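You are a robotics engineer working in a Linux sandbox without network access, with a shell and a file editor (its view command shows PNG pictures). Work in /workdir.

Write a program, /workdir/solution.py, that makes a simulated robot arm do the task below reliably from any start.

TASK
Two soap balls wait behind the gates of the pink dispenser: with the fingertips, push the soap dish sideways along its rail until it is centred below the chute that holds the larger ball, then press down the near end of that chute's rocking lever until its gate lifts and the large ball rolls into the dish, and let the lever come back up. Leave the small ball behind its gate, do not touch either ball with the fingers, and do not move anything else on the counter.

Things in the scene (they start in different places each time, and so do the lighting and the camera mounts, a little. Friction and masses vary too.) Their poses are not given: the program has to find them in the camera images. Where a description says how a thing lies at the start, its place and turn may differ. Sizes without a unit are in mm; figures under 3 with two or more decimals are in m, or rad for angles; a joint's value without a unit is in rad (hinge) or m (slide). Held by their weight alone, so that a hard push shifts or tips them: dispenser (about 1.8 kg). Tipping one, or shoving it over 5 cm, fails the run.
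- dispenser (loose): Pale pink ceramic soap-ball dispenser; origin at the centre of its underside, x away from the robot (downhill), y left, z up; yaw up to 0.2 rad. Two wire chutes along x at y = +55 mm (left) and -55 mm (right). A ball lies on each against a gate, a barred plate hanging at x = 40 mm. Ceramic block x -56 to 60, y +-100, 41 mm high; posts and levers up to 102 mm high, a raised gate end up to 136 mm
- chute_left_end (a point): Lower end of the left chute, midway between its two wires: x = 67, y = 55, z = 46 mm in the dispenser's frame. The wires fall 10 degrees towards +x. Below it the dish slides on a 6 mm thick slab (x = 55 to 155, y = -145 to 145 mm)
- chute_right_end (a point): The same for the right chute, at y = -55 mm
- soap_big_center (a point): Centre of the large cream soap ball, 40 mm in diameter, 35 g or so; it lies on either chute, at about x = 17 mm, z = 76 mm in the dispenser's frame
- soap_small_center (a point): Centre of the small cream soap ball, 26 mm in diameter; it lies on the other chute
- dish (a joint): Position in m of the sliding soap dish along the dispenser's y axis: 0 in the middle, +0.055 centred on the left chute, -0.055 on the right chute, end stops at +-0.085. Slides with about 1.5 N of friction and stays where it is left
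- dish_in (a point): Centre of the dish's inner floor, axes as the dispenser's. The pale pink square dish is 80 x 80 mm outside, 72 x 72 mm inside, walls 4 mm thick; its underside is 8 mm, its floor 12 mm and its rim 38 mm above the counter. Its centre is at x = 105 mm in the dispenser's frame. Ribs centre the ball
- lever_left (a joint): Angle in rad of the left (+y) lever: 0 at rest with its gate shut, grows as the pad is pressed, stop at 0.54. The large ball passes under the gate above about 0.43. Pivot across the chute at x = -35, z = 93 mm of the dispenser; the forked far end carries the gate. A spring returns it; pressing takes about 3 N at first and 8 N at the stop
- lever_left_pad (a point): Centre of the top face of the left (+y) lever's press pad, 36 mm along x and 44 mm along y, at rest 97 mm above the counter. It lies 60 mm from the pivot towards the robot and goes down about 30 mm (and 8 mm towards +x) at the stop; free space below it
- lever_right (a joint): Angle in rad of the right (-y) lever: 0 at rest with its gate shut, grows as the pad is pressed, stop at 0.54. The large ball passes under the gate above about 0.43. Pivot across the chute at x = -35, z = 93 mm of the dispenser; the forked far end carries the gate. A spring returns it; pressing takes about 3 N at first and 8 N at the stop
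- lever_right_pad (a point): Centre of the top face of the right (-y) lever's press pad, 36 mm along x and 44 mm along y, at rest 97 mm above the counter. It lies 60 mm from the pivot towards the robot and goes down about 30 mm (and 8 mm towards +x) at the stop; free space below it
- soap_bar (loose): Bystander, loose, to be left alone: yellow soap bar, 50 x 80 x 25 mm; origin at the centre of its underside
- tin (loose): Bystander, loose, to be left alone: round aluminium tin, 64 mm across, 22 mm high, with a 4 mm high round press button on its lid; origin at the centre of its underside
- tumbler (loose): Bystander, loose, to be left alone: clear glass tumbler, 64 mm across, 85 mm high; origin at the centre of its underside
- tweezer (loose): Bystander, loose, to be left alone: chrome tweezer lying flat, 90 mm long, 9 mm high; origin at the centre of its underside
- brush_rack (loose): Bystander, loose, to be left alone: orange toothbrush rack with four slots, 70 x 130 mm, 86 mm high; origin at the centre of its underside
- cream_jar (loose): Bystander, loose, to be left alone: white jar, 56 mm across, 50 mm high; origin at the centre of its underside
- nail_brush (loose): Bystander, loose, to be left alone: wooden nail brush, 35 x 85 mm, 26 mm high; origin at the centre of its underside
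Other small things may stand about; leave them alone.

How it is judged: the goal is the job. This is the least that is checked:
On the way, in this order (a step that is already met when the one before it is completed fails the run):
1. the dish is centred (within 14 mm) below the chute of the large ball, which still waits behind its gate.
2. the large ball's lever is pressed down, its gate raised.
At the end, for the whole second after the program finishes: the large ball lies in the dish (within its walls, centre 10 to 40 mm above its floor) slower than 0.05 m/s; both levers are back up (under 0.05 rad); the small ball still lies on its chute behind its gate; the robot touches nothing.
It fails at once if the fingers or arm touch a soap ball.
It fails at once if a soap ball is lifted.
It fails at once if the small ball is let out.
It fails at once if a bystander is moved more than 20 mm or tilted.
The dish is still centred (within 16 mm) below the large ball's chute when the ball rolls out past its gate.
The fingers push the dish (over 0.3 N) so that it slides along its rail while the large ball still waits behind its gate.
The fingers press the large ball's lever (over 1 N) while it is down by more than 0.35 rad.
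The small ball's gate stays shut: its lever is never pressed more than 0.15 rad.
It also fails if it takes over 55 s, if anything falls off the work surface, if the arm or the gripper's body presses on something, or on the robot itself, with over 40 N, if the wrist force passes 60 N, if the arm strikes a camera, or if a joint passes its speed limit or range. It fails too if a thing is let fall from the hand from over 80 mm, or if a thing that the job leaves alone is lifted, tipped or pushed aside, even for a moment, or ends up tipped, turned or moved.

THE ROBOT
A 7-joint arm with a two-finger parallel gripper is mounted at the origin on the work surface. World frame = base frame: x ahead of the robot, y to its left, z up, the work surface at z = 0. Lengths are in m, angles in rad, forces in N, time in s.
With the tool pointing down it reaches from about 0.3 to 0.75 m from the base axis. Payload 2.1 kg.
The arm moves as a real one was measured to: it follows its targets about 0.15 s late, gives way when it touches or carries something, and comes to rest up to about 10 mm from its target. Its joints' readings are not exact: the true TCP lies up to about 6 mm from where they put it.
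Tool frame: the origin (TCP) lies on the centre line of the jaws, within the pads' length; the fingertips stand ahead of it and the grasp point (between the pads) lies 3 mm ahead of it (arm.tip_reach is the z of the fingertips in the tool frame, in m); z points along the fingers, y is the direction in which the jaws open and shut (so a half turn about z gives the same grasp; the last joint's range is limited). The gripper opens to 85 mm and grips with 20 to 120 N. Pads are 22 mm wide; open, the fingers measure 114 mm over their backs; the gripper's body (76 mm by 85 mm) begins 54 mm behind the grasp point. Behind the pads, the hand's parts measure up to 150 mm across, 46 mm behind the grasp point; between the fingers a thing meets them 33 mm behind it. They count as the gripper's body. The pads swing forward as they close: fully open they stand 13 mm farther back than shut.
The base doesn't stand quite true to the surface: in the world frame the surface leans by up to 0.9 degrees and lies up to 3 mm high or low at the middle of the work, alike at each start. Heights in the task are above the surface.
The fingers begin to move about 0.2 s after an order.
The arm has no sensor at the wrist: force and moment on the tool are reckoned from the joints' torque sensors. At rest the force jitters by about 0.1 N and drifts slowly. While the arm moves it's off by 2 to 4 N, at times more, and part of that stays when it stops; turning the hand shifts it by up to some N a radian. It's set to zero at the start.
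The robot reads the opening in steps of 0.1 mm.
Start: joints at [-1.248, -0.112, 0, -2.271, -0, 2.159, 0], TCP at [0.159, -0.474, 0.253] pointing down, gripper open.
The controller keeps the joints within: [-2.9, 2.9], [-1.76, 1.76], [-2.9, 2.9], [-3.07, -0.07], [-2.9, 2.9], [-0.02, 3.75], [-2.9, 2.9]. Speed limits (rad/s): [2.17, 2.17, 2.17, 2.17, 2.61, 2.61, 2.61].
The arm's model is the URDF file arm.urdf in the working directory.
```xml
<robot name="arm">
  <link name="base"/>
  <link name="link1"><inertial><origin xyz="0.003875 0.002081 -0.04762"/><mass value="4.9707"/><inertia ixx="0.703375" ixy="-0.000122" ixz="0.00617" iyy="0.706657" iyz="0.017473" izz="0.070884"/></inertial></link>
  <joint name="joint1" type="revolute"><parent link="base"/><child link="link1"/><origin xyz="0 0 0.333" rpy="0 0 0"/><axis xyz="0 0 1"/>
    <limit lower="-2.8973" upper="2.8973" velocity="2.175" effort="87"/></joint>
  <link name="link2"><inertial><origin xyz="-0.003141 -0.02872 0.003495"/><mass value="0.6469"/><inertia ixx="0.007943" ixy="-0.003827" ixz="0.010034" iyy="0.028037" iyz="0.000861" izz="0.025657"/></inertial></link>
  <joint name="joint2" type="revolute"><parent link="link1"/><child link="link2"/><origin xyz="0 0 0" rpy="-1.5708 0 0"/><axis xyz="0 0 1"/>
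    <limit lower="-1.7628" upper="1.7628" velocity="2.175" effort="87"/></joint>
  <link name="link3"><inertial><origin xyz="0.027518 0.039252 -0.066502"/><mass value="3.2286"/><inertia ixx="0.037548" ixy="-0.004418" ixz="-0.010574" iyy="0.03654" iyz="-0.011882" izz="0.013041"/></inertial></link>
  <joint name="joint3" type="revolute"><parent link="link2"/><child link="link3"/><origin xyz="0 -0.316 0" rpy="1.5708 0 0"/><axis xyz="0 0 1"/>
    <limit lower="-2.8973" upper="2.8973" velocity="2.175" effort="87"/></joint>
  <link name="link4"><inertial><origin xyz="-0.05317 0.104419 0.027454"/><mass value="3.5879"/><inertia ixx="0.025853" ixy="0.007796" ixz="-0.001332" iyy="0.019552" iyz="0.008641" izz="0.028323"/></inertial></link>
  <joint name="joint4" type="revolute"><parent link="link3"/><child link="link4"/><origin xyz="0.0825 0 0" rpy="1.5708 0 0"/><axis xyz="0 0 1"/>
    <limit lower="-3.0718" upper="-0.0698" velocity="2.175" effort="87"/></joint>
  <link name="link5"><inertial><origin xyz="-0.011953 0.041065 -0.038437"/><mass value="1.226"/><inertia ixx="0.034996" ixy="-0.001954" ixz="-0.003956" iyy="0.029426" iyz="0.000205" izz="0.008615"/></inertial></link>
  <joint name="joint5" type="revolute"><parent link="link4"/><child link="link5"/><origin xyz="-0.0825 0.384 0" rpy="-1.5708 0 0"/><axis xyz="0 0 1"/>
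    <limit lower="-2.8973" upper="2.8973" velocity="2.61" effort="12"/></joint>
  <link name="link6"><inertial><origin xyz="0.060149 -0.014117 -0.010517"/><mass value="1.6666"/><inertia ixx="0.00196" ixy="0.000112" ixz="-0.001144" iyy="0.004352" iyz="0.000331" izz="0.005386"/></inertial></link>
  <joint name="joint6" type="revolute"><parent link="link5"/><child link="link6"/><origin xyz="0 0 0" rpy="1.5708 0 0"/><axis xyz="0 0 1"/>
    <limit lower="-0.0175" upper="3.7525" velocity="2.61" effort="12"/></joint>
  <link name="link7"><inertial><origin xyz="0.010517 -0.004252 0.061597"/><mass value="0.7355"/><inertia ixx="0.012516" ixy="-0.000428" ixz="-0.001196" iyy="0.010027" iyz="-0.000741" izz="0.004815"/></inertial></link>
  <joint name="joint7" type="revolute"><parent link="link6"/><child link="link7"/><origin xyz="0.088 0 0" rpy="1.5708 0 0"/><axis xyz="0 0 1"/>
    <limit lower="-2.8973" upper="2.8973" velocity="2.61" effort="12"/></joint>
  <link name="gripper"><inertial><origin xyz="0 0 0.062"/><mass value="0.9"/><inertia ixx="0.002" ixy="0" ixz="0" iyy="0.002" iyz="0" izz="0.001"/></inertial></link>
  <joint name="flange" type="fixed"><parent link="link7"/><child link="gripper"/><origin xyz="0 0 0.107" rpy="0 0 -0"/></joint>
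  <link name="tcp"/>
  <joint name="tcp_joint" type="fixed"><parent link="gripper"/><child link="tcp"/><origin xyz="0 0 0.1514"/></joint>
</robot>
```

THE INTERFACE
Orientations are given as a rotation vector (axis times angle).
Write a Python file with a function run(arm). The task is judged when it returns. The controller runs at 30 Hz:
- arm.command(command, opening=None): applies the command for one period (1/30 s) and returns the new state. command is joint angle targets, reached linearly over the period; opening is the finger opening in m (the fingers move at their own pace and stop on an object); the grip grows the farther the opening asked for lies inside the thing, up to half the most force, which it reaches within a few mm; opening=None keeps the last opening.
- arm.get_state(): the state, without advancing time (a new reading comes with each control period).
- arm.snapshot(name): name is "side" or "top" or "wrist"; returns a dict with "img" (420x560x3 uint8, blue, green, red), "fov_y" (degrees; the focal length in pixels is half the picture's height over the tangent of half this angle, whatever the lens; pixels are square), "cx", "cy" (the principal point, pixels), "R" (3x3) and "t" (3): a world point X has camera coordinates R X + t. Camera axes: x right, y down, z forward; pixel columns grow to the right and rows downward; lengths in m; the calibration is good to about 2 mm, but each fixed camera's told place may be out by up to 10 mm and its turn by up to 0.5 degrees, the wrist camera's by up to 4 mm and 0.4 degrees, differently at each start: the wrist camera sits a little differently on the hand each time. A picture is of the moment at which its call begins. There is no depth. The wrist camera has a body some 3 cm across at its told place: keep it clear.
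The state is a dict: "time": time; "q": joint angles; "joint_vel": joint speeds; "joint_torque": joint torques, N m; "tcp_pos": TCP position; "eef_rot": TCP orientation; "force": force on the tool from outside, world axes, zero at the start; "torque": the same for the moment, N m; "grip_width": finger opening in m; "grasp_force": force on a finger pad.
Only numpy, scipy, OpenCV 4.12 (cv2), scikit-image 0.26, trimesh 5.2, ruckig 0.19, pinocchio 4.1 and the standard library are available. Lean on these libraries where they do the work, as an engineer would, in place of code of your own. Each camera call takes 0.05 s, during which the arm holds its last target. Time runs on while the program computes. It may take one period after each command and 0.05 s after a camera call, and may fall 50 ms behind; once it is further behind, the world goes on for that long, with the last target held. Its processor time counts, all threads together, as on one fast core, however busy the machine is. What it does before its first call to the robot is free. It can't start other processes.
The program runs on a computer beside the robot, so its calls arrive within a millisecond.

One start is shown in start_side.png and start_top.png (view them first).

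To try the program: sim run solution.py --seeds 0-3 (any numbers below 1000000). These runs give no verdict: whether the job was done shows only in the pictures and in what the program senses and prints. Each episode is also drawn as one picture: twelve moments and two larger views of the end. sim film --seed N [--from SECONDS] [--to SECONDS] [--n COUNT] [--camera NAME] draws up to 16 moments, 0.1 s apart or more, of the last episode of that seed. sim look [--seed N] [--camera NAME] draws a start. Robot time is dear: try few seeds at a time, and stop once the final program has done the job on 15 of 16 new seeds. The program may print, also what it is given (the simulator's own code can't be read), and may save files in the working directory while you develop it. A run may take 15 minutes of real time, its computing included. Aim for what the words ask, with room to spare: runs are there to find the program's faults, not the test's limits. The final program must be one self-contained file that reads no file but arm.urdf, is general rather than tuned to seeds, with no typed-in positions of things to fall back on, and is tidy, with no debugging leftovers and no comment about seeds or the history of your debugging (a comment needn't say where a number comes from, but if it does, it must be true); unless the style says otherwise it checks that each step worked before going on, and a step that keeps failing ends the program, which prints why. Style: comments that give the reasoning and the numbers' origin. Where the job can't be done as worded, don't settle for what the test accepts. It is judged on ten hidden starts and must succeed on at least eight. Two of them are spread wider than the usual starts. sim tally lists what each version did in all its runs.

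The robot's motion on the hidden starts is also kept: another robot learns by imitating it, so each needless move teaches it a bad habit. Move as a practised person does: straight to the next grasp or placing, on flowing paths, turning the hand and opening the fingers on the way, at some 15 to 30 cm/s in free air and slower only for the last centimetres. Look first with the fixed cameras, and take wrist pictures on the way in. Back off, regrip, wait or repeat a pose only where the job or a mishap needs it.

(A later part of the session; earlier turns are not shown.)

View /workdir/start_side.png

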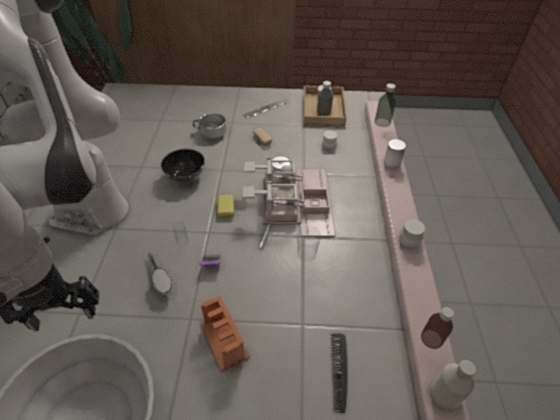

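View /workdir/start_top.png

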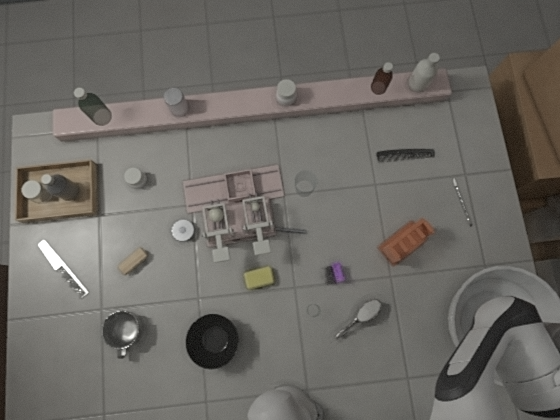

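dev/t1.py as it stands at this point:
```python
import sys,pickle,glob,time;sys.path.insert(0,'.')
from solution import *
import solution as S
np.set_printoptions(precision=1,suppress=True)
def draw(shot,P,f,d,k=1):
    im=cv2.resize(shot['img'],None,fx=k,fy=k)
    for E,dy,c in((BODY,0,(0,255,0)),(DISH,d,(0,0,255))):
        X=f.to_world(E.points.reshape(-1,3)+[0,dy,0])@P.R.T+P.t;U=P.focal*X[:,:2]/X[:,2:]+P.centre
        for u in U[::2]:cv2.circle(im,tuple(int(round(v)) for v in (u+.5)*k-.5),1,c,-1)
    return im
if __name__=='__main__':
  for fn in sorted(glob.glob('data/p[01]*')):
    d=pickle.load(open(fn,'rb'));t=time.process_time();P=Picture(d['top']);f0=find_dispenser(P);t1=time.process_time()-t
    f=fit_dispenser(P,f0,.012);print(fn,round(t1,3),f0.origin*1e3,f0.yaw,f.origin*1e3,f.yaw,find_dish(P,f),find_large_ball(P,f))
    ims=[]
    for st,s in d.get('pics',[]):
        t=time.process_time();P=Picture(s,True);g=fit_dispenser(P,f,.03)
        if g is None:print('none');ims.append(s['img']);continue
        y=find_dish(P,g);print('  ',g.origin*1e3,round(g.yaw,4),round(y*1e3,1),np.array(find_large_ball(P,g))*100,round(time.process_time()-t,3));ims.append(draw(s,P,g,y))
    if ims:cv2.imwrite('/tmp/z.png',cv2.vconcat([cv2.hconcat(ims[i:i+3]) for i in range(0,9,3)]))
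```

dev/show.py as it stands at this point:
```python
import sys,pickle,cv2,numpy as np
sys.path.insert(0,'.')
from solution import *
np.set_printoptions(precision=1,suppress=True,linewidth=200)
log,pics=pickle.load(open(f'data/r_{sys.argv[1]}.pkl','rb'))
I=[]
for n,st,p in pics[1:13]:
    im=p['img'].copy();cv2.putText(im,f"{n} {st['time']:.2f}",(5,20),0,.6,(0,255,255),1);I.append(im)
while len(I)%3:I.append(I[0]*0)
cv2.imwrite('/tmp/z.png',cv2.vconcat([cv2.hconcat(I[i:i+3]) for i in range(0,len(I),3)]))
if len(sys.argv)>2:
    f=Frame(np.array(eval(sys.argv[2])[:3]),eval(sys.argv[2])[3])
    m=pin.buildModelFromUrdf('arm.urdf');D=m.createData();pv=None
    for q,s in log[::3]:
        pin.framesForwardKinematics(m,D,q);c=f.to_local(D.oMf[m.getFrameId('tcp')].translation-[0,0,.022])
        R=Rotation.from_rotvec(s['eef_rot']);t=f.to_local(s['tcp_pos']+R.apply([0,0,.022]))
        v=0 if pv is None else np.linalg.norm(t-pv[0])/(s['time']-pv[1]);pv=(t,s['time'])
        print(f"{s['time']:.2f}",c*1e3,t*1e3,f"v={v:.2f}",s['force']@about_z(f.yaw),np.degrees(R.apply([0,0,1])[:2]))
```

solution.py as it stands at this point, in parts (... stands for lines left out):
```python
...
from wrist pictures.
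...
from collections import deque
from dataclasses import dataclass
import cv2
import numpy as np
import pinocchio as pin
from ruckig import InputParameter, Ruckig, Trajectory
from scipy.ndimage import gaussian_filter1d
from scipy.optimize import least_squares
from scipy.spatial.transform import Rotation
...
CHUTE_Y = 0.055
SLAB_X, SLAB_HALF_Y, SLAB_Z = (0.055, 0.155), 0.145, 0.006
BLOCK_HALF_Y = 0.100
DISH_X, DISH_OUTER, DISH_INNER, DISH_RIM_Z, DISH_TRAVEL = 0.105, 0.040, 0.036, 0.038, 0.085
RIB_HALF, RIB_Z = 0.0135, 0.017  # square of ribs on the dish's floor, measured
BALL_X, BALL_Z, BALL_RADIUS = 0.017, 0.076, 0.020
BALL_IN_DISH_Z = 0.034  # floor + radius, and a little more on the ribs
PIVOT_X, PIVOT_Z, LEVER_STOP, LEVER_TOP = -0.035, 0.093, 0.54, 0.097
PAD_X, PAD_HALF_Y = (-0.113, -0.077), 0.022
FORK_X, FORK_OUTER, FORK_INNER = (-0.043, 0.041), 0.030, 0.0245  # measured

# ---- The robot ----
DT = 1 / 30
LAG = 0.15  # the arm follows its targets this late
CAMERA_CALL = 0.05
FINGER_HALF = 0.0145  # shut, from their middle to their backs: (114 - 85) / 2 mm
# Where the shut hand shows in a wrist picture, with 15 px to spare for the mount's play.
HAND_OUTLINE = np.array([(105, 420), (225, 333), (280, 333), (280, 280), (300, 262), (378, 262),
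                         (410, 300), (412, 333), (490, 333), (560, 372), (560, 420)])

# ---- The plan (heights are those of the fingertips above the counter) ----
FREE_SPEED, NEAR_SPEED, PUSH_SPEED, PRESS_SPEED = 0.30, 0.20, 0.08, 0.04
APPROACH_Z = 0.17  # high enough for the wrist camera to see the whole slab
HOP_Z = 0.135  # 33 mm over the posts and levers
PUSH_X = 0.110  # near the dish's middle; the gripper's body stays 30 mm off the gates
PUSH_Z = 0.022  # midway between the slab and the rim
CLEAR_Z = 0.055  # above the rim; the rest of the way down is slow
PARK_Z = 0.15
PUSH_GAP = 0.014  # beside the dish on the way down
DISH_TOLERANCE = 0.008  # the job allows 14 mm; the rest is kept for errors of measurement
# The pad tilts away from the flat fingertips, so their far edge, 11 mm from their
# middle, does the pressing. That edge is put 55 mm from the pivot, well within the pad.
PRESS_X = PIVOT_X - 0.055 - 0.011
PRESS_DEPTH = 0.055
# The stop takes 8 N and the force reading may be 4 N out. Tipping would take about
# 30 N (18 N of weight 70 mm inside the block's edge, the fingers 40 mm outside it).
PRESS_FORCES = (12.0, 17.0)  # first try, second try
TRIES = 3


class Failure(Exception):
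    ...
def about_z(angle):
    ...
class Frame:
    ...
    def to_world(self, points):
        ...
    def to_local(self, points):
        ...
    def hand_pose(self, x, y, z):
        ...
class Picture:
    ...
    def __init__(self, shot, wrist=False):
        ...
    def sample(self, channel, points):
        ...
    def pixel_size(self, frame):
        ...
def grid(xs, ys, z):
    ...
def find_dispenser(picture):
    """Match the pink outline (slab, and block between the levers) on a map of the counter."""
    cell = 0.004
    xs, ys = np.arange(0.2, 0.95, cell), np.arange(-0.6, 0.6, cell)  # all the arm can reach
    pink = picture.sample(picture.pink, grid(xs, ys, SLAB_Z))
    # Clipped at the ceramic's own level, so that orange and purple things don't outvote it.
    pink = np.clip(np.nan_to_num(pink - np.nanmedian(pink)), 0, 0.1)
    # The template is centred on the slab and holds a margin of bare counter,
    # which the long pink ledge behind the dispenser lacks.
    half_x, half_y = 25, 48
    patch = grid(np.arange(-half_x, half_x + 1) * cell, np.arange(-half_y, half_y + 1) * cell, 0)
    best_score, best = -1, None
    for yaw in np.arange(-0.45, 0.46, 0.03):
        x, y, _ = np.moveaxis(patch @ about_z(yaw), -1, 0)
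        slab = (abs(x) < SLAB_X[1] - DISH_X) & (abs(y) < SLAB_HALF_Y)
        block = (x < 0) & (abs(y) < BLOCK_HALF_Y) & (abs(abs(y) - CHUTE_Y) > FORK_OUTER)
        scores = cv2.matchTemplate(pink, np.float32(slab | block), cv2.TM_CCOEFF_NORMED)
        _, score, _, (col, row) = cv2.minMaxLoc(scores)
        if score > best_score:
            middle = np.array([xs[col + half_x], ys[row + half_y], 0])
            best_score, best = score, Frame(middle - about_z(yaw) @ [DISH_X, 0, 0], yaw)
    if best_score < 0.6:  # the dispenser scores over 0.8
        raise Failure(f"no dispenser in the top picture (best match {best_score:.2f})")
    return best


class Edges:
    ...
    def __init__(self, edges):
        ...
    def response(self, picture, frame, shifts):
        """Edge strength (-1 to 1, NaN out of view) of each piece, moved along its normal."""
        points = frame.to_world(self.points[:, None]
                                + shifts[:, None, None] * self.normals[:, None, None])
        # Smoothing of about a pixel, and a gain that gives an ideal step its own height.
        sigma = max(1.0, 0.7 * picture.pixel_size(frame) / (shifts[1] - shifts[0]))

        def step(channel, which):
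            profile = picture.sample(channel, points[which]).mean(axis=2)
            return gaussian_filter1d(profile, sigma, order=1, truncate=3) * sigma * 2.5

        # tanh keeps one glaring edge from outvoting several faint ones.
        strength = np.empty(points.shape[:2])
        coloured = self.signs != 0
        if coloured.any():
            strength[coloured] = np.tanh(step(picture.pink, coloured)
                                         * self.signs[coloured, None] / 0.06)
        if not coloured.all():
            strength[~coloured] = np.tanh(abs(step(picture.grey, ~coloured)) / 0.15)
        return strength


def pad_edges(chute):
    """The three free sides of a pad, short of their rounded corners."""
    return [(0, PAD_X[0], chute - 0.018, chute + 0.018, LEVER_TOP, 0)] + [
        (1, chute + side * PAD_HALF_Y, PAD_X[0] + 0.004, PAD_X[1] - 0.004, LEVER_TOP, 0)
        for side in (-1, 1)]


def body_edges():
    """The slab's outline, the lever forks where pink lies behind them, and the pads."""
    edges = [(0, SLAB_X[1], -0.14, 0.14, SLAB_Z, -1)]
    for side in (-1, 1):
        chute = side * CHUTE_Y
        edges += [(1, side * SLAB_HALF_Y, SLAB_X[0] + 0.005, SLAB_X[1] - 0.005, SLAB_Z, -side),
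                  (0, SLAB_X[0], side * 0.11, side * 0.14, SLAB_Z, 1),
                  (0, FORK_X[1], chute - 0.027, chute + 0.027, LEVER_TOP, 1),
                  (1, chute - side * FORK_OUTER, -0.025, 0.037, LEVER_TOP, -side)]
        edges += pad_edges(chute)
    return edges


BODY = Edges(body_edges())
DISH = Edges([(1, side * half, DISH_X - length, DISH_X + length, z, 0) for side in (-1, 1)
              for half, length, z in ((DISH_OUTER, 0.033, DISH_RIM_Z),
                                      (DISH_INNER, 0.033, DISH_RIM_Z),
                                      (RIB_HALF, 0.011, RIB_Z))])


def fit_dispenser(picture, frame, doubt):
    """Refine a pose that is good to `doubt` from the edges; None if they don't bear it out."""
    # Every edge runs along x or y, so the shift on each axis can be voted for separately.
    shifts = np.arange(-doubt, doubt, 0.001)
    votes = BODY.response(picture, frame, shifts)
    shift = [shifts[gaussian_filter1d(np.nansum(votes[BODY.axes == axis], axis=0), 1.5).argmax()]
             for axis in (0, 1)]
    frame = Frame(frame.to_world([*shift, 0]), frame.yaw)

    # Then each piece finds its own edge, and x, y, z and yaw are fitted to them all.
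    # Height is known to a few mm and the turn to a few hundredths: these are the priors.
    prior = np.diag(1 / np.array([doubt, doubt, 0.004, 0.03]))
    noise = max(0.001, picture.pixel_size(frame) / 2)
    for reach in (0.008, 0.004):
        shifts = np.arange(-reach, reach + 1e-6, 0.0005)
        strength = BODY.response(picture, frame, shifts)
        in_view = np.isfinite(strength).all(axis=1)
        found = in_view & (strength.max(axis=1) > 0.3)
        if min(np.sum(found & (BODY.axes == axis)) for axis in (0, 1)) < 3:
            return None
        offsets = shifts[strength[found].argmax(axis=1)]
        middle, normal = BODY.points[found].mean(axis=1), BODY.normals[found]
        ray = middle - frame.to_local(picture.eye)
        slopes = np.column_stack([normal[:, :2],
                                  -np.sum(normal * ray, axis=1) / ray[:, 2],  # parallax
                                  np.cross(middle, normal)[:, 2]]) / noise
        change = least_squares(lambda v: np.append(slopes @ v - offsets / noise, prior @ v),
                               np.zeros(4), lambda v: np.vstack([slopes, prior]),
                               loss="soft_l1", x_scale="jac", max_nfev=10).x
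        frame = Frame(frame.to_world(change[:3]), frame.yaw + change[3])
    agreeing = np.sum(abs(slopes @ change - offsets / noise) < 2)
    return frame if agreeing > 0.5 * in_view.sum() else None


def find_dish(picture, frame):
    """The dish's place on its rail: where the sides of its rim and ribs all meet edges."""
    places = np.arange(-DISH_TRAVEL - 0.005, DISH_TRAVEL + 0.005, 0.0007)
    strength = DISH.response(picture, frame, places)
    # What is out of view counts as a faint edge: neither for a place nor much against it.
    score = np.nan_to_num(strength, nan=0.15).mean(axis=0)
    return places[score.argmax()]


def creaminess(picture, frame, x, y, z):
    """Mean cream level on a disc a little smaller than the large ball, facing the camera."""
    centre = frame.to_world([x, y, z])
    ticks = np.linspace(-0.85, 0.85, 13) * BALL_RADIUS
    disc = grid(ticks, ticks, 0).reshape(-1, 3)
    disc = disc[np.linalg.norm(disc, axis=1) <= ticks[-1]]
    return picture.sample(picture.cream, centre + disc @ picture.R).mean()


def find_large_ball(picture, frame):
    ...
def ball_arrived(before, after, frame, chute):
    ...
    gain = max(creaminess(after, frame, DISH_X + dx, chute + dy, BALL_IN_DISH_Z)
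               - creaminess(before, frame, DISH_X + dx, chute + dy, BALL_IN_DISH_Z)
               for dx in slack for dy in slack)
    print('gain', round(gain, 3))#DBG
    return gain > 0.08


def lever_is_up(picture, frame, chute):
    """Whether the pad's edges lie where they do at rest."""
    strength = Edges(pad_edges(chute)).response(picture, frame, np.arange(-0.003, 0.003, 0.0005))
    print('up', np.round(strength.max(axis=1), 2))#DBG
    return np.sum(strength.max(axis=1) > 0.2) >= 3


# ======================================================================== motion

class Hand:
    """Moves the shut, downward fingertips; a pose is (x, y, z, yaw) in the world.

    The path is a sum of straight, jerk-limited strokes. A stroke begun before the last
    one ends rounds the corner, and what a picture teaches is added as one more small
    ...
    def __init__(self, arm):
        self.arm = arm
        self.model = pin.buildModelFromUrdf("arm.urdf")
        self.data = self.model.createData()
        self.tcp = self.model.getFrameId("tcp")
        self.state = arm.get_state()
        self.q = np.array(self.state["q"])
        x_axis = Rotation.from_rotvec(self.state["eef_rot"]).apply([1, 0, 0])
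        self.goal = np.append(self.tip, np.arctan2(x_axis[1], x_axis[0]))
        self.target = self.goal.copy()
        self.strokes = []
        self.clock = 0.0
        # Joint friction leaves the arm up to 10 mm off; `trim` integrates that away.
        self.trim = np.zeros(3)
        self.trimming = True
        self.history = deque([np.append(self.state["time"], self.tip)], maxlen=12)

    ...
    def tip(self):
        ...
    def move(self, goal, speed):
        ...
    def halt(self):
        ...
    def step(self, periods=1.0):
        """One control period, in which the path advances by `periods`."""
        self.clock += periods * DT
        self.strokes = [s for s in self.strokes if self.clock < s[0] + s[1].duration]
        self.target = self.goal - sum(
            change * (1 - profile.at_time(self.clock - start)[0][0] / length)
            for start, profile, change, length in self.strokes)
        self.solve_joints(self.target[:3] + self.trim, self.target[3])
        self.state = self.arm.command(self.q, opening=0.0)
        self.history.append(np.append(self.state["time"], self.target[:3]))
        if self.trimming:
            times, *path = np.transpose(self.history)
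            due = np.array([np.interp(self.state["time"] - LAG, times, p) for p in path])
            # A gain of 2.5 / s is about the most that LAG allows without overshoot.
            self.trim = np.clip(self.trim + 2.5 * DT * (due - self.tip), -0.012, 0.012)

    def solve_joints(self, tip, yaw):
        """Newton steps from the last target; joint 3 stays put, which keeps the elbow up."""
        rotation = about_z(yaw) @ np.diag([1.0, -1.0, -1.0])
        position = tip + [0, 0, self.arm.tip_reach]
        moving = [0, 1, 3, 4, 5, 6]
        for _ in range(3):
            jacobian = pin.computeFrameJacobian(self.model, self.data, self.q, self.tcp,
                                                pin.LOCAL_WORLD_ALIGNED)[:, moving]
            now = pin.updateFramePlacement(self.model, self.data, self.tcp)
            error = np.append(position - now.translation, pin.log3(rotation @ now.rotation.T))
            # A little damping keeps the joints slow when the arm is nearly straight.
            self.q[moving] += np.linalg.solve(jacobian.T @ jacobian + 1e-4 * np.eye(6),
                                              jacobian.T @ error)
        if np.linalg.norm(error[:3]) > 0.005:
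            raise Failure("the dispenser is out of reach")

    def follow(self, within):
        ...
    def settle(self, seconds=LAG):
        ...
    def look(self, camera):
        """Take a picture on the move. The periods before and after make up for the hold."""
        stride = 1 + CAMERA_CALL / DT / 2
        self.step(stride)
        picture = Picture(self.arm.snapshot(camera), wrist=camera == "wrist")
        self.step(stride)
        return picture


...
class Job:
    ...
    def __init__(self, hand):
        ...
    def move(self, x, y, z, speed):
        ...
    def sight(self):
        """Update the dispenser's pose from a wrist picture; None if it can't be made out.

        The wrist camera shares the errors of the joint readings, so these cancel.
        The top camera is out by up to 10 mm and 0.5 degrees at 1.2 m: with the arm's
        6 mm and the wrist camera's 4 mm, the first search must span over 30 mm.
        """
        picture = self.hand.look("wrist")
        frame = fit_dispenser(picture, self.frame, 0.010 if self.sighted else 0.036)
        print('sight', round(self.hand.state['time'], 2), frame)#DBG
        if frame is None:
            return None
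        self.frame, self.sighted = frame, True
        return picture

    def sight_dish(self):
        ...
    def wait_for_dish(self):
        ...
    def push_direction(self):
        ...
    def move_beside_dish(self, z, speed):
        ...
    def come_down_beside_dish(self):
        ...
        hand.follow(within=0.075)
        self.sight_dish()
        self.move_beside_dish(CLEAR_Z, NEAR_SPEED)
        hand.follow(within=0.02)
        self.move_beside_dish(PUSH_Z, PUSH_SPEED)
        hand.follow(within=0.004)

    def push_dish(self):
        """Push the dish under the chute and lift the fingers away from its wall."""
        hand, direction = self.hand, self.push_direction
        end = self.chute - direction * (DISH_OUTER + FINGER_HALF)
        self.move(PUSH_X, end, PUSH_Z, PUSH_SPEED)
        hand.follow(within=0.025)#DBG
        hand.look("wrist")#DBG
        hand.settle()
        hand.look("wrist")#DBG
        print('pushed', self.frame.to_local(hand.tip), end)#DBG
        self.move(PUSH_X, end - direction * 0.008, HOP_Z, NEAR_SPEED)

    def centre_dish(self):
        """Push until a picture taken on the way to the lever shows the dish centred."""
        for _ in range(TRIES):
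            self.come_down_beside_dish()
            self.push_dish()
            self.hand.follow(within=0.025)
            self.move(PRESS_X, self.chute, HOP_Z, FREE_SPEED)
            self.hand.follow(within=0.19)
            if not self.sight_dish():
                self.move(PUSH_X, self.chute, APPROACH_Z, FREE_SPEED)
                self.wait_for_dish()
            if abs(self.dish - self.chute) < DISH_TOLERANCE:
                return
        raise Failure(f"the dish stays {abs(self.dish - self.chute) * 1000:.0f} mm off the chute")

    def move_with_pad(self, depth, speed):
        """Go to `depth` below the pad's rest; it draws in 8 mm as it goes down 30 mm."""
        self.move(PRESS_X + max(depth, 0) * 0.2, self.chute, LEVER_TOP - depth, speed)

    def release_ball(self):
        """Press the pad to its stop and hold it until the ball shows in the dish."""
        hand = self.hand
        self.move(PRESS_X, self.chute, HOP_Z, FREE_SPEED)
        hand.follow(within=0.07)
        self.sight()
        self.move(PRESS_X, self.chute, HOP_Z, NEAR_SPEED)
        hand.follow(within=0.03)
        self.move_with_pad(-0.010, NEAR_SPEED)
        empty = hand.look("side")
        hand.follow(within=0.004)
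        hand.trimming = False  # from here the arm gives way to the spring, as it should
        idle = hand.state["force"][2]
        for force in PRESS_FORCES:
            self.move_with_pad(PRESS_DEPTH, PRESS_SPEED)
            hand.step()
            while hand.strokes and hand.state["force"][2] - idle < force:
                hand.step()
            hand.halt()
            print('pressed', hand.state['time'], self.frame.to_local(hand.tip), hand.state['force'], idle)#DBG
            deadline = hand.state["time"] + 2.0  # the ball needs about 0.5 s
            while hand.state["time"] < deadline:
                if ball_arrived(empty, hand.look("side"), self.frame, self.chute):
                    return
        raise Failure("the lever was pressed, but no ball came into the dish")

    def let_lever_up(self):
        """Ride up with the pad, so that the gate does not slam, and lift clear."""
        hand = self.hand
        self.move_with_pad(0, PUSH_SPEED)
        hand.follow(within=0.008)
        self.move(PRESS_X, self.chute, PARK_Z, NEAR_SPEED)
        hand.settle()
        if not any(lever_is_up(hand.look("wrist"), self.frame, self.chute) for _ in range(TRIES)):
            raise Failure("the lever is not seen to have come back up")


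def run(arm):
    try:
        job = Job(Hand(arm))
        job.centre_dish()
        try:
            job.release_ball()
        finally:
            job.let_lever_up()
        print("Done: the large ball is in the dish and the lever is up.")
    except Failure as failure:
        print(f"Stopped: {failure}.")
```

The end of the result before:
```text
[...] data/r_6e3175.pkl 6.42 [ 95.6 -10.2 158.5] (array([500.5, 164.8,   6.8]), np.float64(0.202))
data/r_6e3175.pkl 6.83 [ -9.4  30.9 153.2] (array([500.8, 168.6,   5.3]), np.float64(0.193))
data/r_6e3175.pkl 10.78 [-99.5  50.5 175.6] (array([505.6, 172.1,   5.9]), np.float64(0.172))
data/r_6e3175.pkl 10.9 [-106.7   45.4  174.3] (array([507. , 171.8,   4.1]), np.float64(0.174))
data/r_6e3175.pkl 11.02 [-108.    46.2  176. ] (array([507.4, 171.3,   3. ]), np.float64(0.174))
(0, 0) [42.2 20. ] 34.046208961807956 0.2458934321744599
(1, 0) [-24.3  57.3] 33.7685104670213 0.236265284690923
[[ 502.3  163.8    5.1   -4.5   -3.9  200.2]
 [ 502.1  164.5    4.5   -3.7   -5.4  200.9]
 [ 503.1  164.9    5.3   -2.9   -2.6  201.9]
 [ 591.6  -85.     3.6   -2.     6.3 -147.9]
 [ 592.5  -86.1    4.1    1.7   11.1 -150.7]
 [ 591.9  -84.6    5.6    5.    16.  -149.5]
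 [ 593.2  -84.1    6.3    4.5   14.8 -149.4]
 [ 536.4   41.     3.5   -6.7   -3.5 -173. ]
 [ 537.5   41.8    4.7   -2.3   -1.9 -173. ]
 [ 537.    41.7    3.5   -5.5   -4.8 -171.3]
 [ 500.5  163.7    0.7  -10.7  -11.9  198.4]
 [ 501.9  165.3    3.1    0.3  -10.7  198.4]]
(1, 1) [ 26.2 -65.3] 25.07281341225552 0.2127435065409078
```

```bash
cd /workdir; cat > dev/t2.py <<'E'
import sys;sys.path[:0]=['.','dev']
from t1 import *
ims=[]
for h,f in(('694a0c',Frame(np.array([.536,.0416,.0062]),-.170)),('6e3175',Frame(np.array([.5006,.1648,.0066]),.2018))):
    log,pics=pickle.load(open(f'data/r_{h}.pkl','rb'));W=[p for n,s,p in pics if n=='wrist']
    ims.append(cv2.hconcat([draw(s,Picture(s,True),f,0) for s in (W[3],W[5],W[7])]))
cv2.imwrite('/tmp/z.png',cv2.vconcat(ims))
E
python3 dev/t2.py;  cp /tmp/z.png /tmp/y.png; python3 dev/show.py 6e3175 "[.5006,.1648,.0066,.2]" | tail -75
```

View /tmp/y.png

```text
3.13 [115.1 -67.9 137.8] [105.4 -56.5 155.2] v=0.09 [2.5 7.  1.4] [1.3 0.6]
3.23 [117.2 -70.4 119.5] [108.7 -63.2 146.2] v=0.12 [3.3 5.2 1.6] [0.8 0.4]
3.38 [117.9 -69.8  89.8] [106.6 -70.8 120.2] v=0.18 [1.3 4.6 0.7] [-0.7 -0.2]
3.48 [118.  -69.   70.9] [106.6 -70.9  99.6] v=0.21 [3.5 5.5 0.8] [-1.2 -0.2]
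3.58 [116.7 -68.6  57.9] [107.5 -70.8  79. ] v=0.21 [ 3.8  6.1 -0.7] [-1.3 -0.3]
3.68 [117.  -67.8  48.3] [107.9 -70.6  61.3] v=0.18 [ 2.6  5.4 -1.9] [-1.4 -0.3]
3.78 [117.3 -67.   40.7] [108.4 -70.1  49.7] v=0.12 [ 2.6  6.5 -2.1] [-1.4 -0.3]
3.88 [117.2 -66.4  33.6] [108.9 -69.1  42.9] v=0.07 [ 2.2  6.  -0.5] [-1.3 -0.3]
3.98 [116.9 -66.1  26.2] [109.2 -68.2  38. ] v=0.05 [1.9 5.8 0.8] [-1.2 -0.3]
4.08 [116.6 -65.2  22.1] [109.1 -67.7  32.3] v=0.06 [ 2.3  6.7 -0.6] [-1.2 -0.3]
4.18 [116.4 -60.   20.8] [108.8 -67.4  25.9] v=0.06 [ 2.6  5.2 -0.5] [-1.3 -0.3]
4.28 [116.2 -52.1  20.2] [108.8 -65.1  21.7] v=0.05 [ 1.8  4.7 -0.8] [-1.2 -0.2]
4.38 [116.1 -44.   20.1] [109.  -58.5  20.9] v=0.07 [ 0.9  5.2 -1.7] [-1.2 -0.2]
4.48 [115.8 -35.8  20.1] [109.3 -49.1  21.1] v=0.09 [ 1.7  3.4 -1.2] [-1.1 -0.1]
4.58 [115.5 -28.1  20.1] [109.4 -40.7  21.2] v=0.08 [ 2.9  2.6 -1.8] [-1.1 -0.1]
4.68 [115.1 -18.2  20. ] [109.6 -33.7  21.4] v=0.07 [ 2.7  2.5 -1.7] [-1.  -0.1]
4.83 [114.8  -8.1  19.9] [109.6 -22.9  21.6] v=0.07 [4.4 2.7 0. ] [-0.9 -0.1]
4.93 [114.4  -0.5  19.8] [109.5 -15.2  21.8] v=0.08 [ 3.6  1.8 -0.5] [-0.8 -0.1]
5.03 [114.1   2.3  19.6] [109.2  -7.   22. ] v=0.08 [4.3 2.1 0.3] [-0.8 -0.1]
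5.13 [113.8   2.5  19.3] [108.8  -0.8  22.2] v=0.06 [4.7 3.7 0.9] [-0.7 -0.1]
5.23 [113.7   2.3  19. ] [108.6   1.   22.2] v=0.02 [4.3 4.5 1.8] [-0.7 -0.1]
5.38 [113.6   2.   18.8] [108.5   0.9  21.9] v=0.00 [3.1 4.8 2. ] [-0.8 -0.1]
5.48 [113.5   1.6  20.5] [108.4   0.9  21.7] v=0.00 [3.  4.8 1.8] [-0.8 -0.1]
5.58 [113.4   0.7  28.8] [108.4   0.9  21.7] v=0.00 [2.9 4.8 2. ] [-0.8 -0.1]
5.68 [113.2  -0.8  45.2] [109.7   0.9  22.7] v=0.02 [1.7 5.2 0.3] [-0.6 -0.1]
5.78 [112.5  -2.6  66.3] [115.1   0.7  29.8] v=0.09 [ 2.   4.1 -1.3] [0.1 0.1]
5.88 [110.2  -4.6  88.8] [120.5  -0.2  46.9] v=0.18 [ 1.9  5.7 -2.2] [0.9 0.3]
5.98 [106.9  -6.7 110.8] [121.9  -1.9  71.6] v=0.25 [-0.1  5.1 -1.3] [1.1 0.3]
6.08 [103.3  -8.3 128. ] [120.3  -3.9  98.7] v=0.27 [3.6 4.8 0.9] [1.2 0.3]
6.18 [ 97.1  -8.3 135.8] [116.5  -5.8 121.9] v=0.24 [1.7 4.8 0.2] [1.1 0.3]
6.28 [ 84.4  -5.4 136.1] [110.2  -7.1 135.5] v=0.15 [1.6 5.8 0.5] [0.8 0.2]
6.38 [ 64.4   0.4 134.6] [ 99.8  -7.5 137.2] v=0.11 [2.5 4.5 1.4] [0.3 0.1]
6.53 [ 24.2  13.2 134.5] [ 69.6  -1.6 128.1] v=0.21 [ 3.5  4.5 -1.5] [-1.7 -0.5]
6.63 [ -3.5  23.  136.9] [ 46.1   8.1 125.4] v=0.26 [ 5.5  4.4 -0.5] [-2.4 -0.7]
6.73 [-31.5  31.9 139.4] [ 18.7  19.9 127. ] v=0.30 [ 3.5  4.5 -1.1] [-2.8 -0.9]
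6.83 [-66.1  41.6 140.9] [-10.6  30.7 131.5] v=0.32 [ 3.5  6.8 -0.6] [-2.9 -1.1]
6.98 [-96.   49.9 141. ] [-55.7  42.5 136.6] v=0.31 [4.5 5.3 0.9] [-2.8 -1.3]
7.13 [-106.2   53.1  135.5] [-91.7  49.5 137.8] v=0.24 [1.  5.  0.8] [-2.5 -1.3]
7.23 [-106.4   54.   125.6] [-105.5   51.6  136.6] v=0.14 [1.6 4.7 0.7] [-2.  -1.1]
7.33 [-104.    54.5  115.4] [-111.2   51.8  131.3] v=0.08 [1.4 5.4 1.2] [-1.6 -0.9]
7.43 [-102.2   55.   109.8] [-112.2   51.5  123.5] v=0.08 [0.7 4.8 0.8] [-1.2 -0.7]
7.53 [-101.7   55.   106.6] [-110.6   52.   115.6] v=0.08 [1.2 5.5 0.8] [-1.  -0.6]
7.63 [-101.1   55.1  102.7] [-109.2   52.4  109.4] v=0.06 [2.7 4.9 0.3] [-1.  -0.6]
7.73 [-100.4   55.1   98.7] [-108.3   52.6  105.2] v=0.04 [3.  4.9 1.2] [-1.  -0.5]
7.83 [-99.7  55.1  94.8] [-107.5   52.7  102.2] v=0.03 [2.7 4.8 1.5] [-0.9 -0.5]
7.93 [-99.1  55.1  90.8] [-106.9   52.8   99.1] v=0.03 [2.7 4.1 1.4] [-0.9 -0.5]
8.03 [-98.4  55.1  86.9] [-106.3   52.9   95.5] v=0.04 [3.2 3.9 2. ] [-0.9 -0.5]
8.13 [-97.7  55.1  82.9] [-106.2   52.9   92.1] v=0.03 [1.5 5.2 5.4] [-1.  -0.5]
8.23 [-97.1  55.1  79. ] [-106.1   52.9   89.5] v=0.03 [1.  6.3 5.3] [-1.  -0.5]
8.33 [-96.4  55.1  75.1] [-106.    52.9   86.5] v=0.03 [0.5 5.3 5.8] [-1.  -0.5]
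8.43 [-95.7  55.1  71.1] [-105.6   53.1   82.9] v=0.04 [-0.2  5.5  5.2] [-1.  -0.5]
8.53 [-95.1  55.1  67.2] [-105.    53.2   79.2] v=0.04 [-0.4  5.   6.2] [-1.  -0.5]
8.63 [-94.4  55.1  63.2] [-104.2   53.3   75.5] v=0.04 [-0.4  5.5  7. ] [-0.9 -0.5]
8.73 [-93.7  55.1  59.3] [-103.3   53.4   72.1] v=0.04 [0.1 5.1 6.7] [-0.8 -0.4]
8.83 [-93.1  55.1  55.3] [-102.2   53.5   68.9] v=0.03 [-0.4  5.2  7.8] [-0.7 -0.4]
8.93 [-92.4  55.1  51.4] [-101.    53.5   65.8] v=0.03 [-0.2  5.   8.1] [-0.6 -0.3]
9.03 [-91.7  55.1  47.4] [-99.6  53.6  62.7] v=0.03 [0.4 4.7 8.3] [-0.5 -0.3]
9.18 [-91.5  55.1  46.2] [-98.7  53.8  61.7] v=0.01 [-5.4  4.4 20.1] [-0.5 -0.2]
9.28 [-91.7  55.1  47.1] [-98.7  53.8  61.7] v=0.00 [-5.5  4.6 20. ] [-0.5 -0.2]
9.38 [-92.7  55.1  52.1] [-98.7  53.8  61.7] v=0.00 [-5.8  4.5 20. ] [-0.5 -0.2]
9.48 [-94.2  55.1  59.9] [-98.5  53.8  61.9] v=0.00 [-6.6  4.2 17.8] [-0.5 -0.2]
9.58 [-95.8  55.1  67.7] [-98.3  53.9  62.4] v=0.01 [-4.8  5.4  9.1] [-0.4 -0.2]
9.68 [-97.4  55.1  75.5] [-98.1  54.   63. ] v=0.01 [-3.2  5.5  5.6] [-0.4 -0.2]
9.78 [-99.   55.1  83.4] [-98.3  54.2  66.4] v=0.03 [-4.3  5.6  4.6] [-0.4 -0.2]
9.88 [-100.6   55.1   91.2] [-98.6  54.5  73.5] v=0.07 [-3.9  5.7  2.7] [-0.3 -0.2]
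9.98 [-101.9   55.    97.9] [-99.1  54.7  82.5] v=0.09 [-3.3  5.1  1.5] [-0.2 -0.1]
10.08 [-102.2   55.   103.5] [-99.7  54.6  91.3] v=0.09 [-0.5  4.2  2.6] [-0.2 -0.1]
10.18 [-102.2   55.   114.1] [-98.7  54.8  98.3] v=0.07 [3.8 4.4 0.3] [0.2 0.1]
10.28 [-102.2   55.   128.9] [-97.7  55.1 104.1] v=0.06 [ 2.7  3.9 -1.6] [0.5 0.2]
10.38 [-102.2   55.   142.7] [-96.8  55.3 113.7] v=0.10 [ 2.4  4.6 -1.1] [0.5 0.2]
10.48 [-102.2   55.   150.8] [-95.2  55.7 128.5] v=0.15 [4.1 5.7 0.9] [0.6 0.3]
10.58 [-102.2   55.   152.6] [-95.1  55.7 143. ] v=0.14 [ 3.4  5.9 -0.2] [0.8 0.3]
10.68 [-102.2   55.   152.6] [-96.8  55.2 150.9] v=0.08 [ 2.6  4.6 -0.3] [0.8 0.3]
10.78 [-102.2   55.   152.6] [-97.9  54.9 152.3] v=0.02 [ 4.   4.6 -1. ] [0.7 0.3]
10.98 [-102.2   55.   152.6] [-98.9  54.6 151.5] v=0.01 [ 4.1  4.7 -0.6] [0.6 0.2]
```

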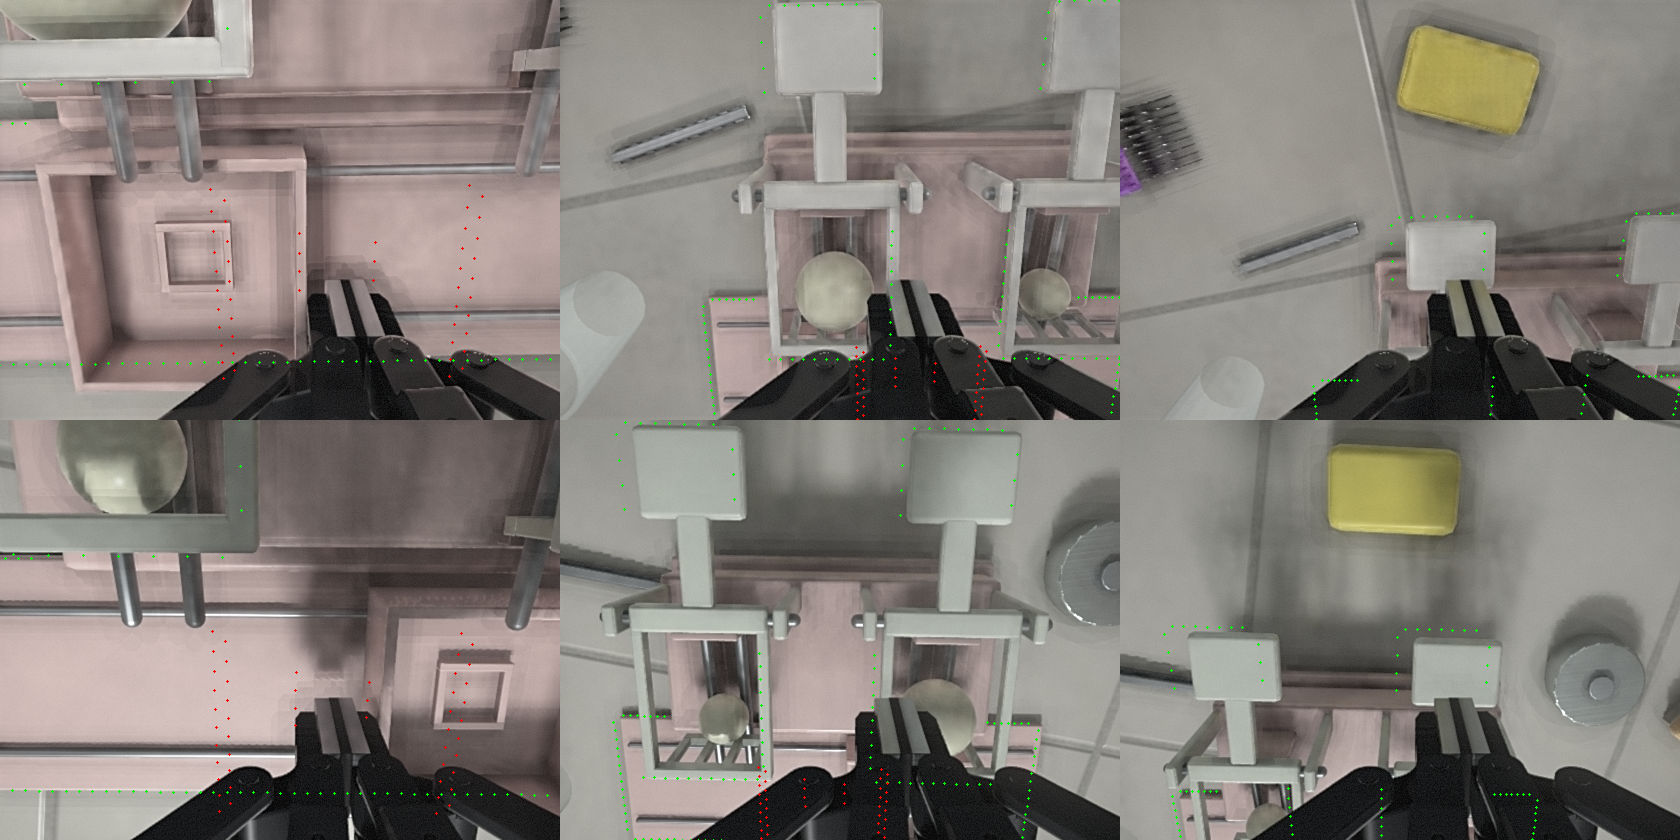

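```bash
cd /workdir; python3 - <<'E'
s=open('solution.py').read()
def rep(a,b):
    global s
    assert s.count(a)==1,(a,s.count(a));s=s.replace(a,b)
def between(a,b,new):
    global s
    i=s.index(a);j=s.index(b,i) if b else len(s);s=s[:i]+new+s[j:]
rep("FORK_X, FORK_OUTER, FORK_INNER = (-0.043, 0.041), 0.030, 0.0245  # measured",
"""FORK_X, FORK_HALF_Y, STEM_HALF_Y = (-0.031, 0.041), 0.030, 0.006  # of a lever, measured
WIRE_Y, WIRE_RADIUS = 0.0092, 0.0022  # a chute's two wires, either side of its middle, measured
WIRE_X, WIRE_Z = (0.050, 0.064), 0.047  # the stretch of them that stands out past the gate""")
rep("> FORK_OUTER)","> FORK_HALF_Y)")
between("def pad_edges","def fit_dispenser",'''def body_edges():
    """The slab's outline and the levers' outlines, short of the corners."""
    edges = [(0, SLAB_X[1], -0.14, 0.14, SLAB_Z, -1)]
    for side in (-1, 1):
        chute = side * CHUTE_Y
        edges += [(1, side * SLAB_HALF_Y, SLAB_X[0] + 0.005, SLAB_X[1] - 0.005, SLAB_Z, -side),
                  (0, SLAB_X[0], side * 0.11, side * 0.14, SLAB_Z, 1),
                  # The fork, where it has pink behind it.
                  (0, FORK_X[0], chute - 0.020, chute + 0.020, LEVER_TOP, 1),
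                  (0, FORK_X[1], chute - 0.027, chute + 0.027, LEVER_TOP, 1),
                  (1, chute - side * FORK_HALF_Y, -0.025, 0.037, LEVER_TOP, -side),
                  # Pad and stem are grey on grey.
                  (0, PAD_X[0], chute - 0.018, chute + 0.018, LEVER_TOP, 0)]
        for half in (-1, 1):
            edges += [(0, PAD_X[1], chute + half * 0.009, chute + half * 0.018, LEVER_TOP, 0),
                      (1, chute + half * PAD_HALF_Y, -0.109, -0.081, LEVER_TOP, 0),
                      (1, chute + half * STEM_HALF_Y, -0.073, -0.047, LEVER_TOP, 0)]
    return edges


BODY = Edges(body_edges())
WIRES = Edges([(1, chute + wire + side * WIRE_RADIUS, *WIRE_X, WIRE_Z, side)
               for chute in (-CHUTE_Y, CHUTE_Y) for wire in (-WIRE_Y, WIRE_Y) for side in (-1, 1)])
DISH = Edges([(1, side * half, DISH_X - length, DISH_X + length, z, 0) for side in (-1, 1)
              for half, length, z in ((DISH_OUTER, 0.033, DISH_RIM_Z),
                                      (DISH_INNER, 0.033, DISH_RIM_Z),
                                      (RIB_HALF, 0.011, RIB_Z))])


''')
rep('''        return strength


''','''        return strength

    def slide(self, picture, frame, around, reach):
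        """The common shift, within `reach` of `around`, that matches best, and its score."""
        shifts = around + np.arange(-reach, reach, 0.0007)
        # What is out of view counts as a faint edge: neither for a shift nor much against it.
        score = np.nan_to_num(self.response(picture, frame, shifts), nan=0.15).mean(axis=0)
        return shifts[score.argmax()], score.max()


''')
between("def find_dish","def creaminess",'''def find_dish(picture, frame):
    """The dish's place on its rail: where the sides of its rim and ribs all meet edges."""
    return DISH.slide(picture, frame, 0, DISH_TRAVEL + 0.005)[0]


''')
between("def lever_is_up","# =====",'''def lever_is_up(picture, frame, chute):
    """Whether the pad, seen from above, is as wide as at rest; 30 mm lower it looks narrower."""
    up, down = (Edges([(1, chute + side * PAD_HALF_Y, -0.108, -0.094, z, 0) for side in (-1, 1)])
                .slide(picture, frame, 0, 0.010)[1] for z in (LEVER_TOP, LEVER_TOP - 0.030))
    print('up', round(up, 2), round(down, 2))#DBG
    return up > down


''')
rep('''            # A gain of 2.5 / s is about the most that LAG allows without overshoot.
            self.trim = np.clip(self.trim + 2.5 * DT * (due - self.tip), -0.012, 0.012)
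''','''            # About 2.5 / s is the most gain that LAG allows without overshoot. It fades
            # at speed, where the error is mostly lag and would be wound up for nothing.
            speed = np.linalg.norm(self.target[:3] - due) / LAG
            gain = 2.5 / (1 + (speed / 0.15) ** 4)
            self.trim = np.clip(self.trim + gain * DT * (due - self.tip), -0.012, 0.012)
''')
rep('''        rotation = about_z(yaw) @ np.diag([1.0, -1.0, -1.0])
        position = tip + [0, 0, self.arm.tip_reach]
''','''        # Far out the fingers lean outwards, by up to 0.15 rad: that brings the wrist 40 mm
        # in and keeps the elbow bent, while the gripper's body still clears the gates.
        radius = np.hypot(tip[0], tip[1])
        lean = np.interp(radius, [0.70, 0.78], [0, 0.15]) * np.array([tip[1], -tip[0], 0]) / radius
        rotation = pin.exp3(lean) @ about_z(yaw) @ np.diag([1.0, -1.0, -1.0])
        position = tip - rotation[:, 2] * self.arm.tip_reach
''')
rep('''        picture = Picture(self.arm.snapshot(camera), wrist=camera == "wrist")
''','''        picture = Picture(self.arm.snapshot(camera), wrist=camera == "wrist")
        self.tip_at_picture = self.tip
''')
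rep("        self.trimming = True\n","        self.trimming = True\n        self.tip_at_picture = None\n")
rep("0.010 if self.sighted else 0.036","0.016 if self.sighted else 0.036")
rep("the first search must span over 30 mm.\n","the first search must span over 30 mm.\n        Later ones allow for the readings' error changing by 10 mm as the arm moves.\n")
between("    def push_dish","    def centre_dish",'''    def push_dish(self):
        """Push the dish under the chute and lift the fingers away from its wall."""
        hand, direction = self.hand, self.push_direction
        lead = direction * (DISH_OUTER + FINGER_HALF)  # from the fingers to the dish's middle
        # A push can't be taken back, so aim short until a picture shows the dish against
        # the chutes' wires. That is free of the errors in the arm and the camera's mount.
        self.move(PUSH_X, self.chute - lead - direction * 0.008, PUSH_Z, PUSH_SPEED)
        hand.follow(within=0.002)
        picture = hand.look("wrist")
        fingers = self.frame.to_local(hand.tip_at_picture)[1]
        wires, wires_score = WIRES.slide(picture, self.frame, 0, 0.008)
        dish, dish_score = DISH.slide(picture, self.frame, fingers + lead, 0.007)
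        print('mid', np.round([fingers, wires, wires_score, dish - fingers - lead, dish_score], 4))#DBG
        if min(wires_score, dish_score) > 0.18:  # else the fingers' reckoned place must do
            lead = dish - wires - fingers
        self.move(PUSH_X, self.chute - lead, PUSH_Z, PUSH_SPEED)
        hand.settle()
        print('pushed', self.frame.to_local(hand.tip), self.chute - lead)#DBG
        self.move(PUSH_X, self.chute - lead - direction * 0.010, HOP_Z, NEAR_SPEED)

''')
between("    def move_with_pad",None,'''    def move_with_pad(self, depth, speed):
        """Go to `depth` below the pad's rest; it draws in about 1 mm for 5 mm down."""
        self.move(PRESS_X + max(depth, 0) / 5, self.chute, LEVER_TOP - depth, speed)

    def come_down_on_pad(self):
        """Finish the hop just over the pad, steering by a picture of the levers."""
        hand = self.hand
        hand.follow(within=0.06)
        seen = self.sight()
        self.move(PRESS_X, self.chute, HOP_Z, NEAR_SPEED)
        if not seen:
            hand.settle()
            if not any(self.sight() for _ in range(TRIES)):
                raise Failure("the wrist camera cannot make out the levers")
        hand.follow(within=0.035)
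        self.move_with_pad(-0.010, NEAR_SPEED)

    def press_until(self, force, depth, speed, idle):
        """Press towards `depth`; stop, and say so, if the push passes `force` on the way."""
        hand = self.hand
        self.move_with_pad(depth, speed)
        while np.linalg.norm((hand.goal - hand.target)[:3]) > 0.002:
            hand.step()
            if hand.state["force"][2] - idle > force:
                hand.halt()
                return True
        return False

    def release_ball(self):
        """Press the pad to its stop and hold it there; say whether the ball came."""
        hand = self.hand
        empty = hand.look("side")
        hand.follow(within=0.006)
        idle = hand.state["force"][2]  # the reading's offset, coming down in free air
        self.press_until(PRESS_FORCES[0], 0, PRESS_SPEED, idle)
        hand.trimming = False  # from here the arm gives way to the spring, as it should
        self.press_until(PRESS_FORCES[0], BRISK_DEPTH, PRESS_SPEED, idle)
        for force in PRESS_FORCES:
            self.press_until(force, FULL_DEPTH, CREEP_SPEED, idle)
            print('pressed', hand.state['time'], self.frame.to_local(hand.tip), self.frame.to_local(hand.target[:3]), hand.state['force'], idle)#DBG
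            deadline = hand.state["time"] + 2.0  # the ball needs about 0.5 s
            while hand.state["time"] < deadline:
                if ball_arrived(empty, hand.look("side"), self.frame, self.chute):
                    return True
        return False

    def let_lever_up(self):
        """Ride up with the pad, so that the gate does not slam, and lift clear."""
        hand = self.hand
        self.move_with_pad(0, PUSH_SPEED)
        hand.follow(within=0.008)
        self.move(PRESS_X, self.chute, PARK_Z, NEAR_SPEED)
        hand.settle()
        if not any(lever_is_up(hand.look("wrist"), self.frame, self.chute) for _ in range(TRIES)):
            raise Failure("the lever is not seen to have come back up")


def run(arm):
    try:
        job = Job(Hand(arm))
        job.centre_dish()
        job.come_down_on_pad()
        released = job.release_ball()
        job.let_lever_up()
        if not released:
            raise Failure("the lever was pressed, but no ball was seen to come into the dish")
        print("Done: the large ball is in the dish and the lever is up.")
    except Failure as failure:
        print(f"Stopped: {failure}.")
''')
rep("FREE_SPEED, NEAR_SPEED, PUSH_SPEED, PRESS_SPEED = 0.30, 0.20, 0.08, 0.04","FREE_SPEED, NEAR_SPEED = 0.29, 0.20  # m/s, on the long strokes and the short ones\nPUSH_SPEED, PRESS_SPEED, CREEP_SPEED = 0.08, 0.05, 0.02  # m/s, at or near contact")
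rep("PRESS_DEPTH = 0.055","""# Depths of the target below the pad's rest. The stop is 29 mm down and the arm gives
# about 1 mm per N, so a brisk stroke to the first ends short of it; it is met at a creep.
BRISK_DEPTH, FULL_DEPTH = 0.032, 0.060""")
rep("PARK_Z = 0.15","PARK_Z = 0.16  # at the end; from here the camera sees the pad past the fingers")
rep("PUSH_Z = 0.022  # midway between the slab and the rim","PUSH_Z = 0.020  # 14 mm over the slab, 18 mm under the rim")
open('solution.py','w').write(s)
E
cat > dev/t3.py <<'E'
import sys;sys.path[:0]=['.','dev']
from t1 import *
np.set_printoptions(precision=4)
for h,f,c in(('694a0c',Frame(np.array([.5368,.0416,.0068]),-.173),-.055),('6e3175',Frame(np.array([.4989,.1638,.0056]),.199),.055)):
    log,pics=pickle.load(open(f'data/r_{h}.pkl','rb'));W=[(s,Picture(p,True)) for n,s,p in pics if n=='wrist']
    for s,P in W[2:4]:
        y=f.to_local(s['tcp_pos']+Rotation.from_rotvec(s['eef_rot']).apply([0,0,.022]))[1];e=y+np.sign(c)*.0545
        w=WIRES.slide(P,f,0,.008);d=DISH.slide(P,f,e,.007);print(np.array([e,*w,*d,d[0]-w[0]]))
    g=f
    for i in (4,5):
        g=fit_dispenser(W[i][1],g,.016);print(g,g.to_world([-.095,c,.097]))
    for s,P in W[6:]:
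        k=fit_dispenser(P,g,.016);print(lever_is_up(P,g,c),k and k.to_world([-.095,c,.097]))
E
python3 dev/t3.py; python3 dev/t1.py
```

```text
[-0.0216  0.0032  0.6175 -0.0209  0.5751 -0.0241]
[-0.055   0.0025  0.5956 -0.0508  0.5396 -0.0533]
Frame(origin=array([0.536 , 0.0417, 0.0061]), yaw=np.float64(-0.16913265863424434)) [0.4331 0.0034 0.1031]
Frame(origin=array([0.5346, 0.0446, 0.003 ]), yaw=np.float64(-0.1742353882799338)) [0.4315 0.0069 0.1   ]
up 0.87 0.38
True None
up 0.88 0.36
True None
up 0.88 0.36
True None
[0.0215 0.0032 0.4644 0.0187 0.3193 0.0155]
[0.0562 0.0032 0.5705 0.0541 0.3168 0.0509]
Frame(origin=array([0.5006, 0.1648, 0.0066]), yaw=np.float64(0.20240605303481396)) [0.3964 0.1996 0.1036]
Frame(origin=array([0.4999, 0.1685, 0.0062]), yaw=np.float64(0.19832842181765517)) [0.3959 0.2037 0.1032]
up 0.61 0.4
True [0.4014 0.2111 0.1052]
up 0.61 0.42
True [0.4022 0.2105 0.1041]
up 0.61 0.41
True [0.403  0.2101 0.103 ]
data/p0_694a0c.pkl 0.073 [537.3  45.9   0. ] -0.21000000000000024 [531.6  44.4  12.6] -0.2065047279904164 -0.023499999999999424 -0.055
data/p0_6e3175.pkl 0.066 [488.7 185.2   0. ] 0.17999999999999944 [486.8 179.9   7.6] 0.18447972519023664 0.001000000000000792 0.055
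data/p0_87c119.pkl 0.07 [596.7 -77.2   0. ] -0.18000000000000027 [592.4 -79.5   5.1] -0.1854141078569152 -0.01719999999999937 0.055
data/p0_c6abb6.pkl 0.063 [619.  -75.1   0. ] 0.029999999999999527 [609.2 -76.8  11.8] 0.025896173509979005 -0.0017999999999992328 0.055
data/p1_6e3175.pkl 0.066 [488.7 185.2   0. ] 0.17999999999999944 [486.8 179.9   7.6] 0.18447972519023664 0.001000000000000792 0.055
none
Traceback (most recent call last):
  File "/workdir/dev/t1.py", line 19, in <module>
    y=find_dish(P,g);print('  ',g.origin*1e3,round(g.yaw,4),round(y*1e3,1),np.array(find_large_ball(P,g))*100,round(time.process_time()-t,3));ims.append(draw(s,P,g,y))
                                                                                    ~~~~~~~~~~~~~~~^^^^^
  File "/workdir/solution.py", line 291, in find_large_ball
    raise Failure("the top picture does not show which ball is the larger")
solution.Failure: the top picture does not show which ball is the larger
```

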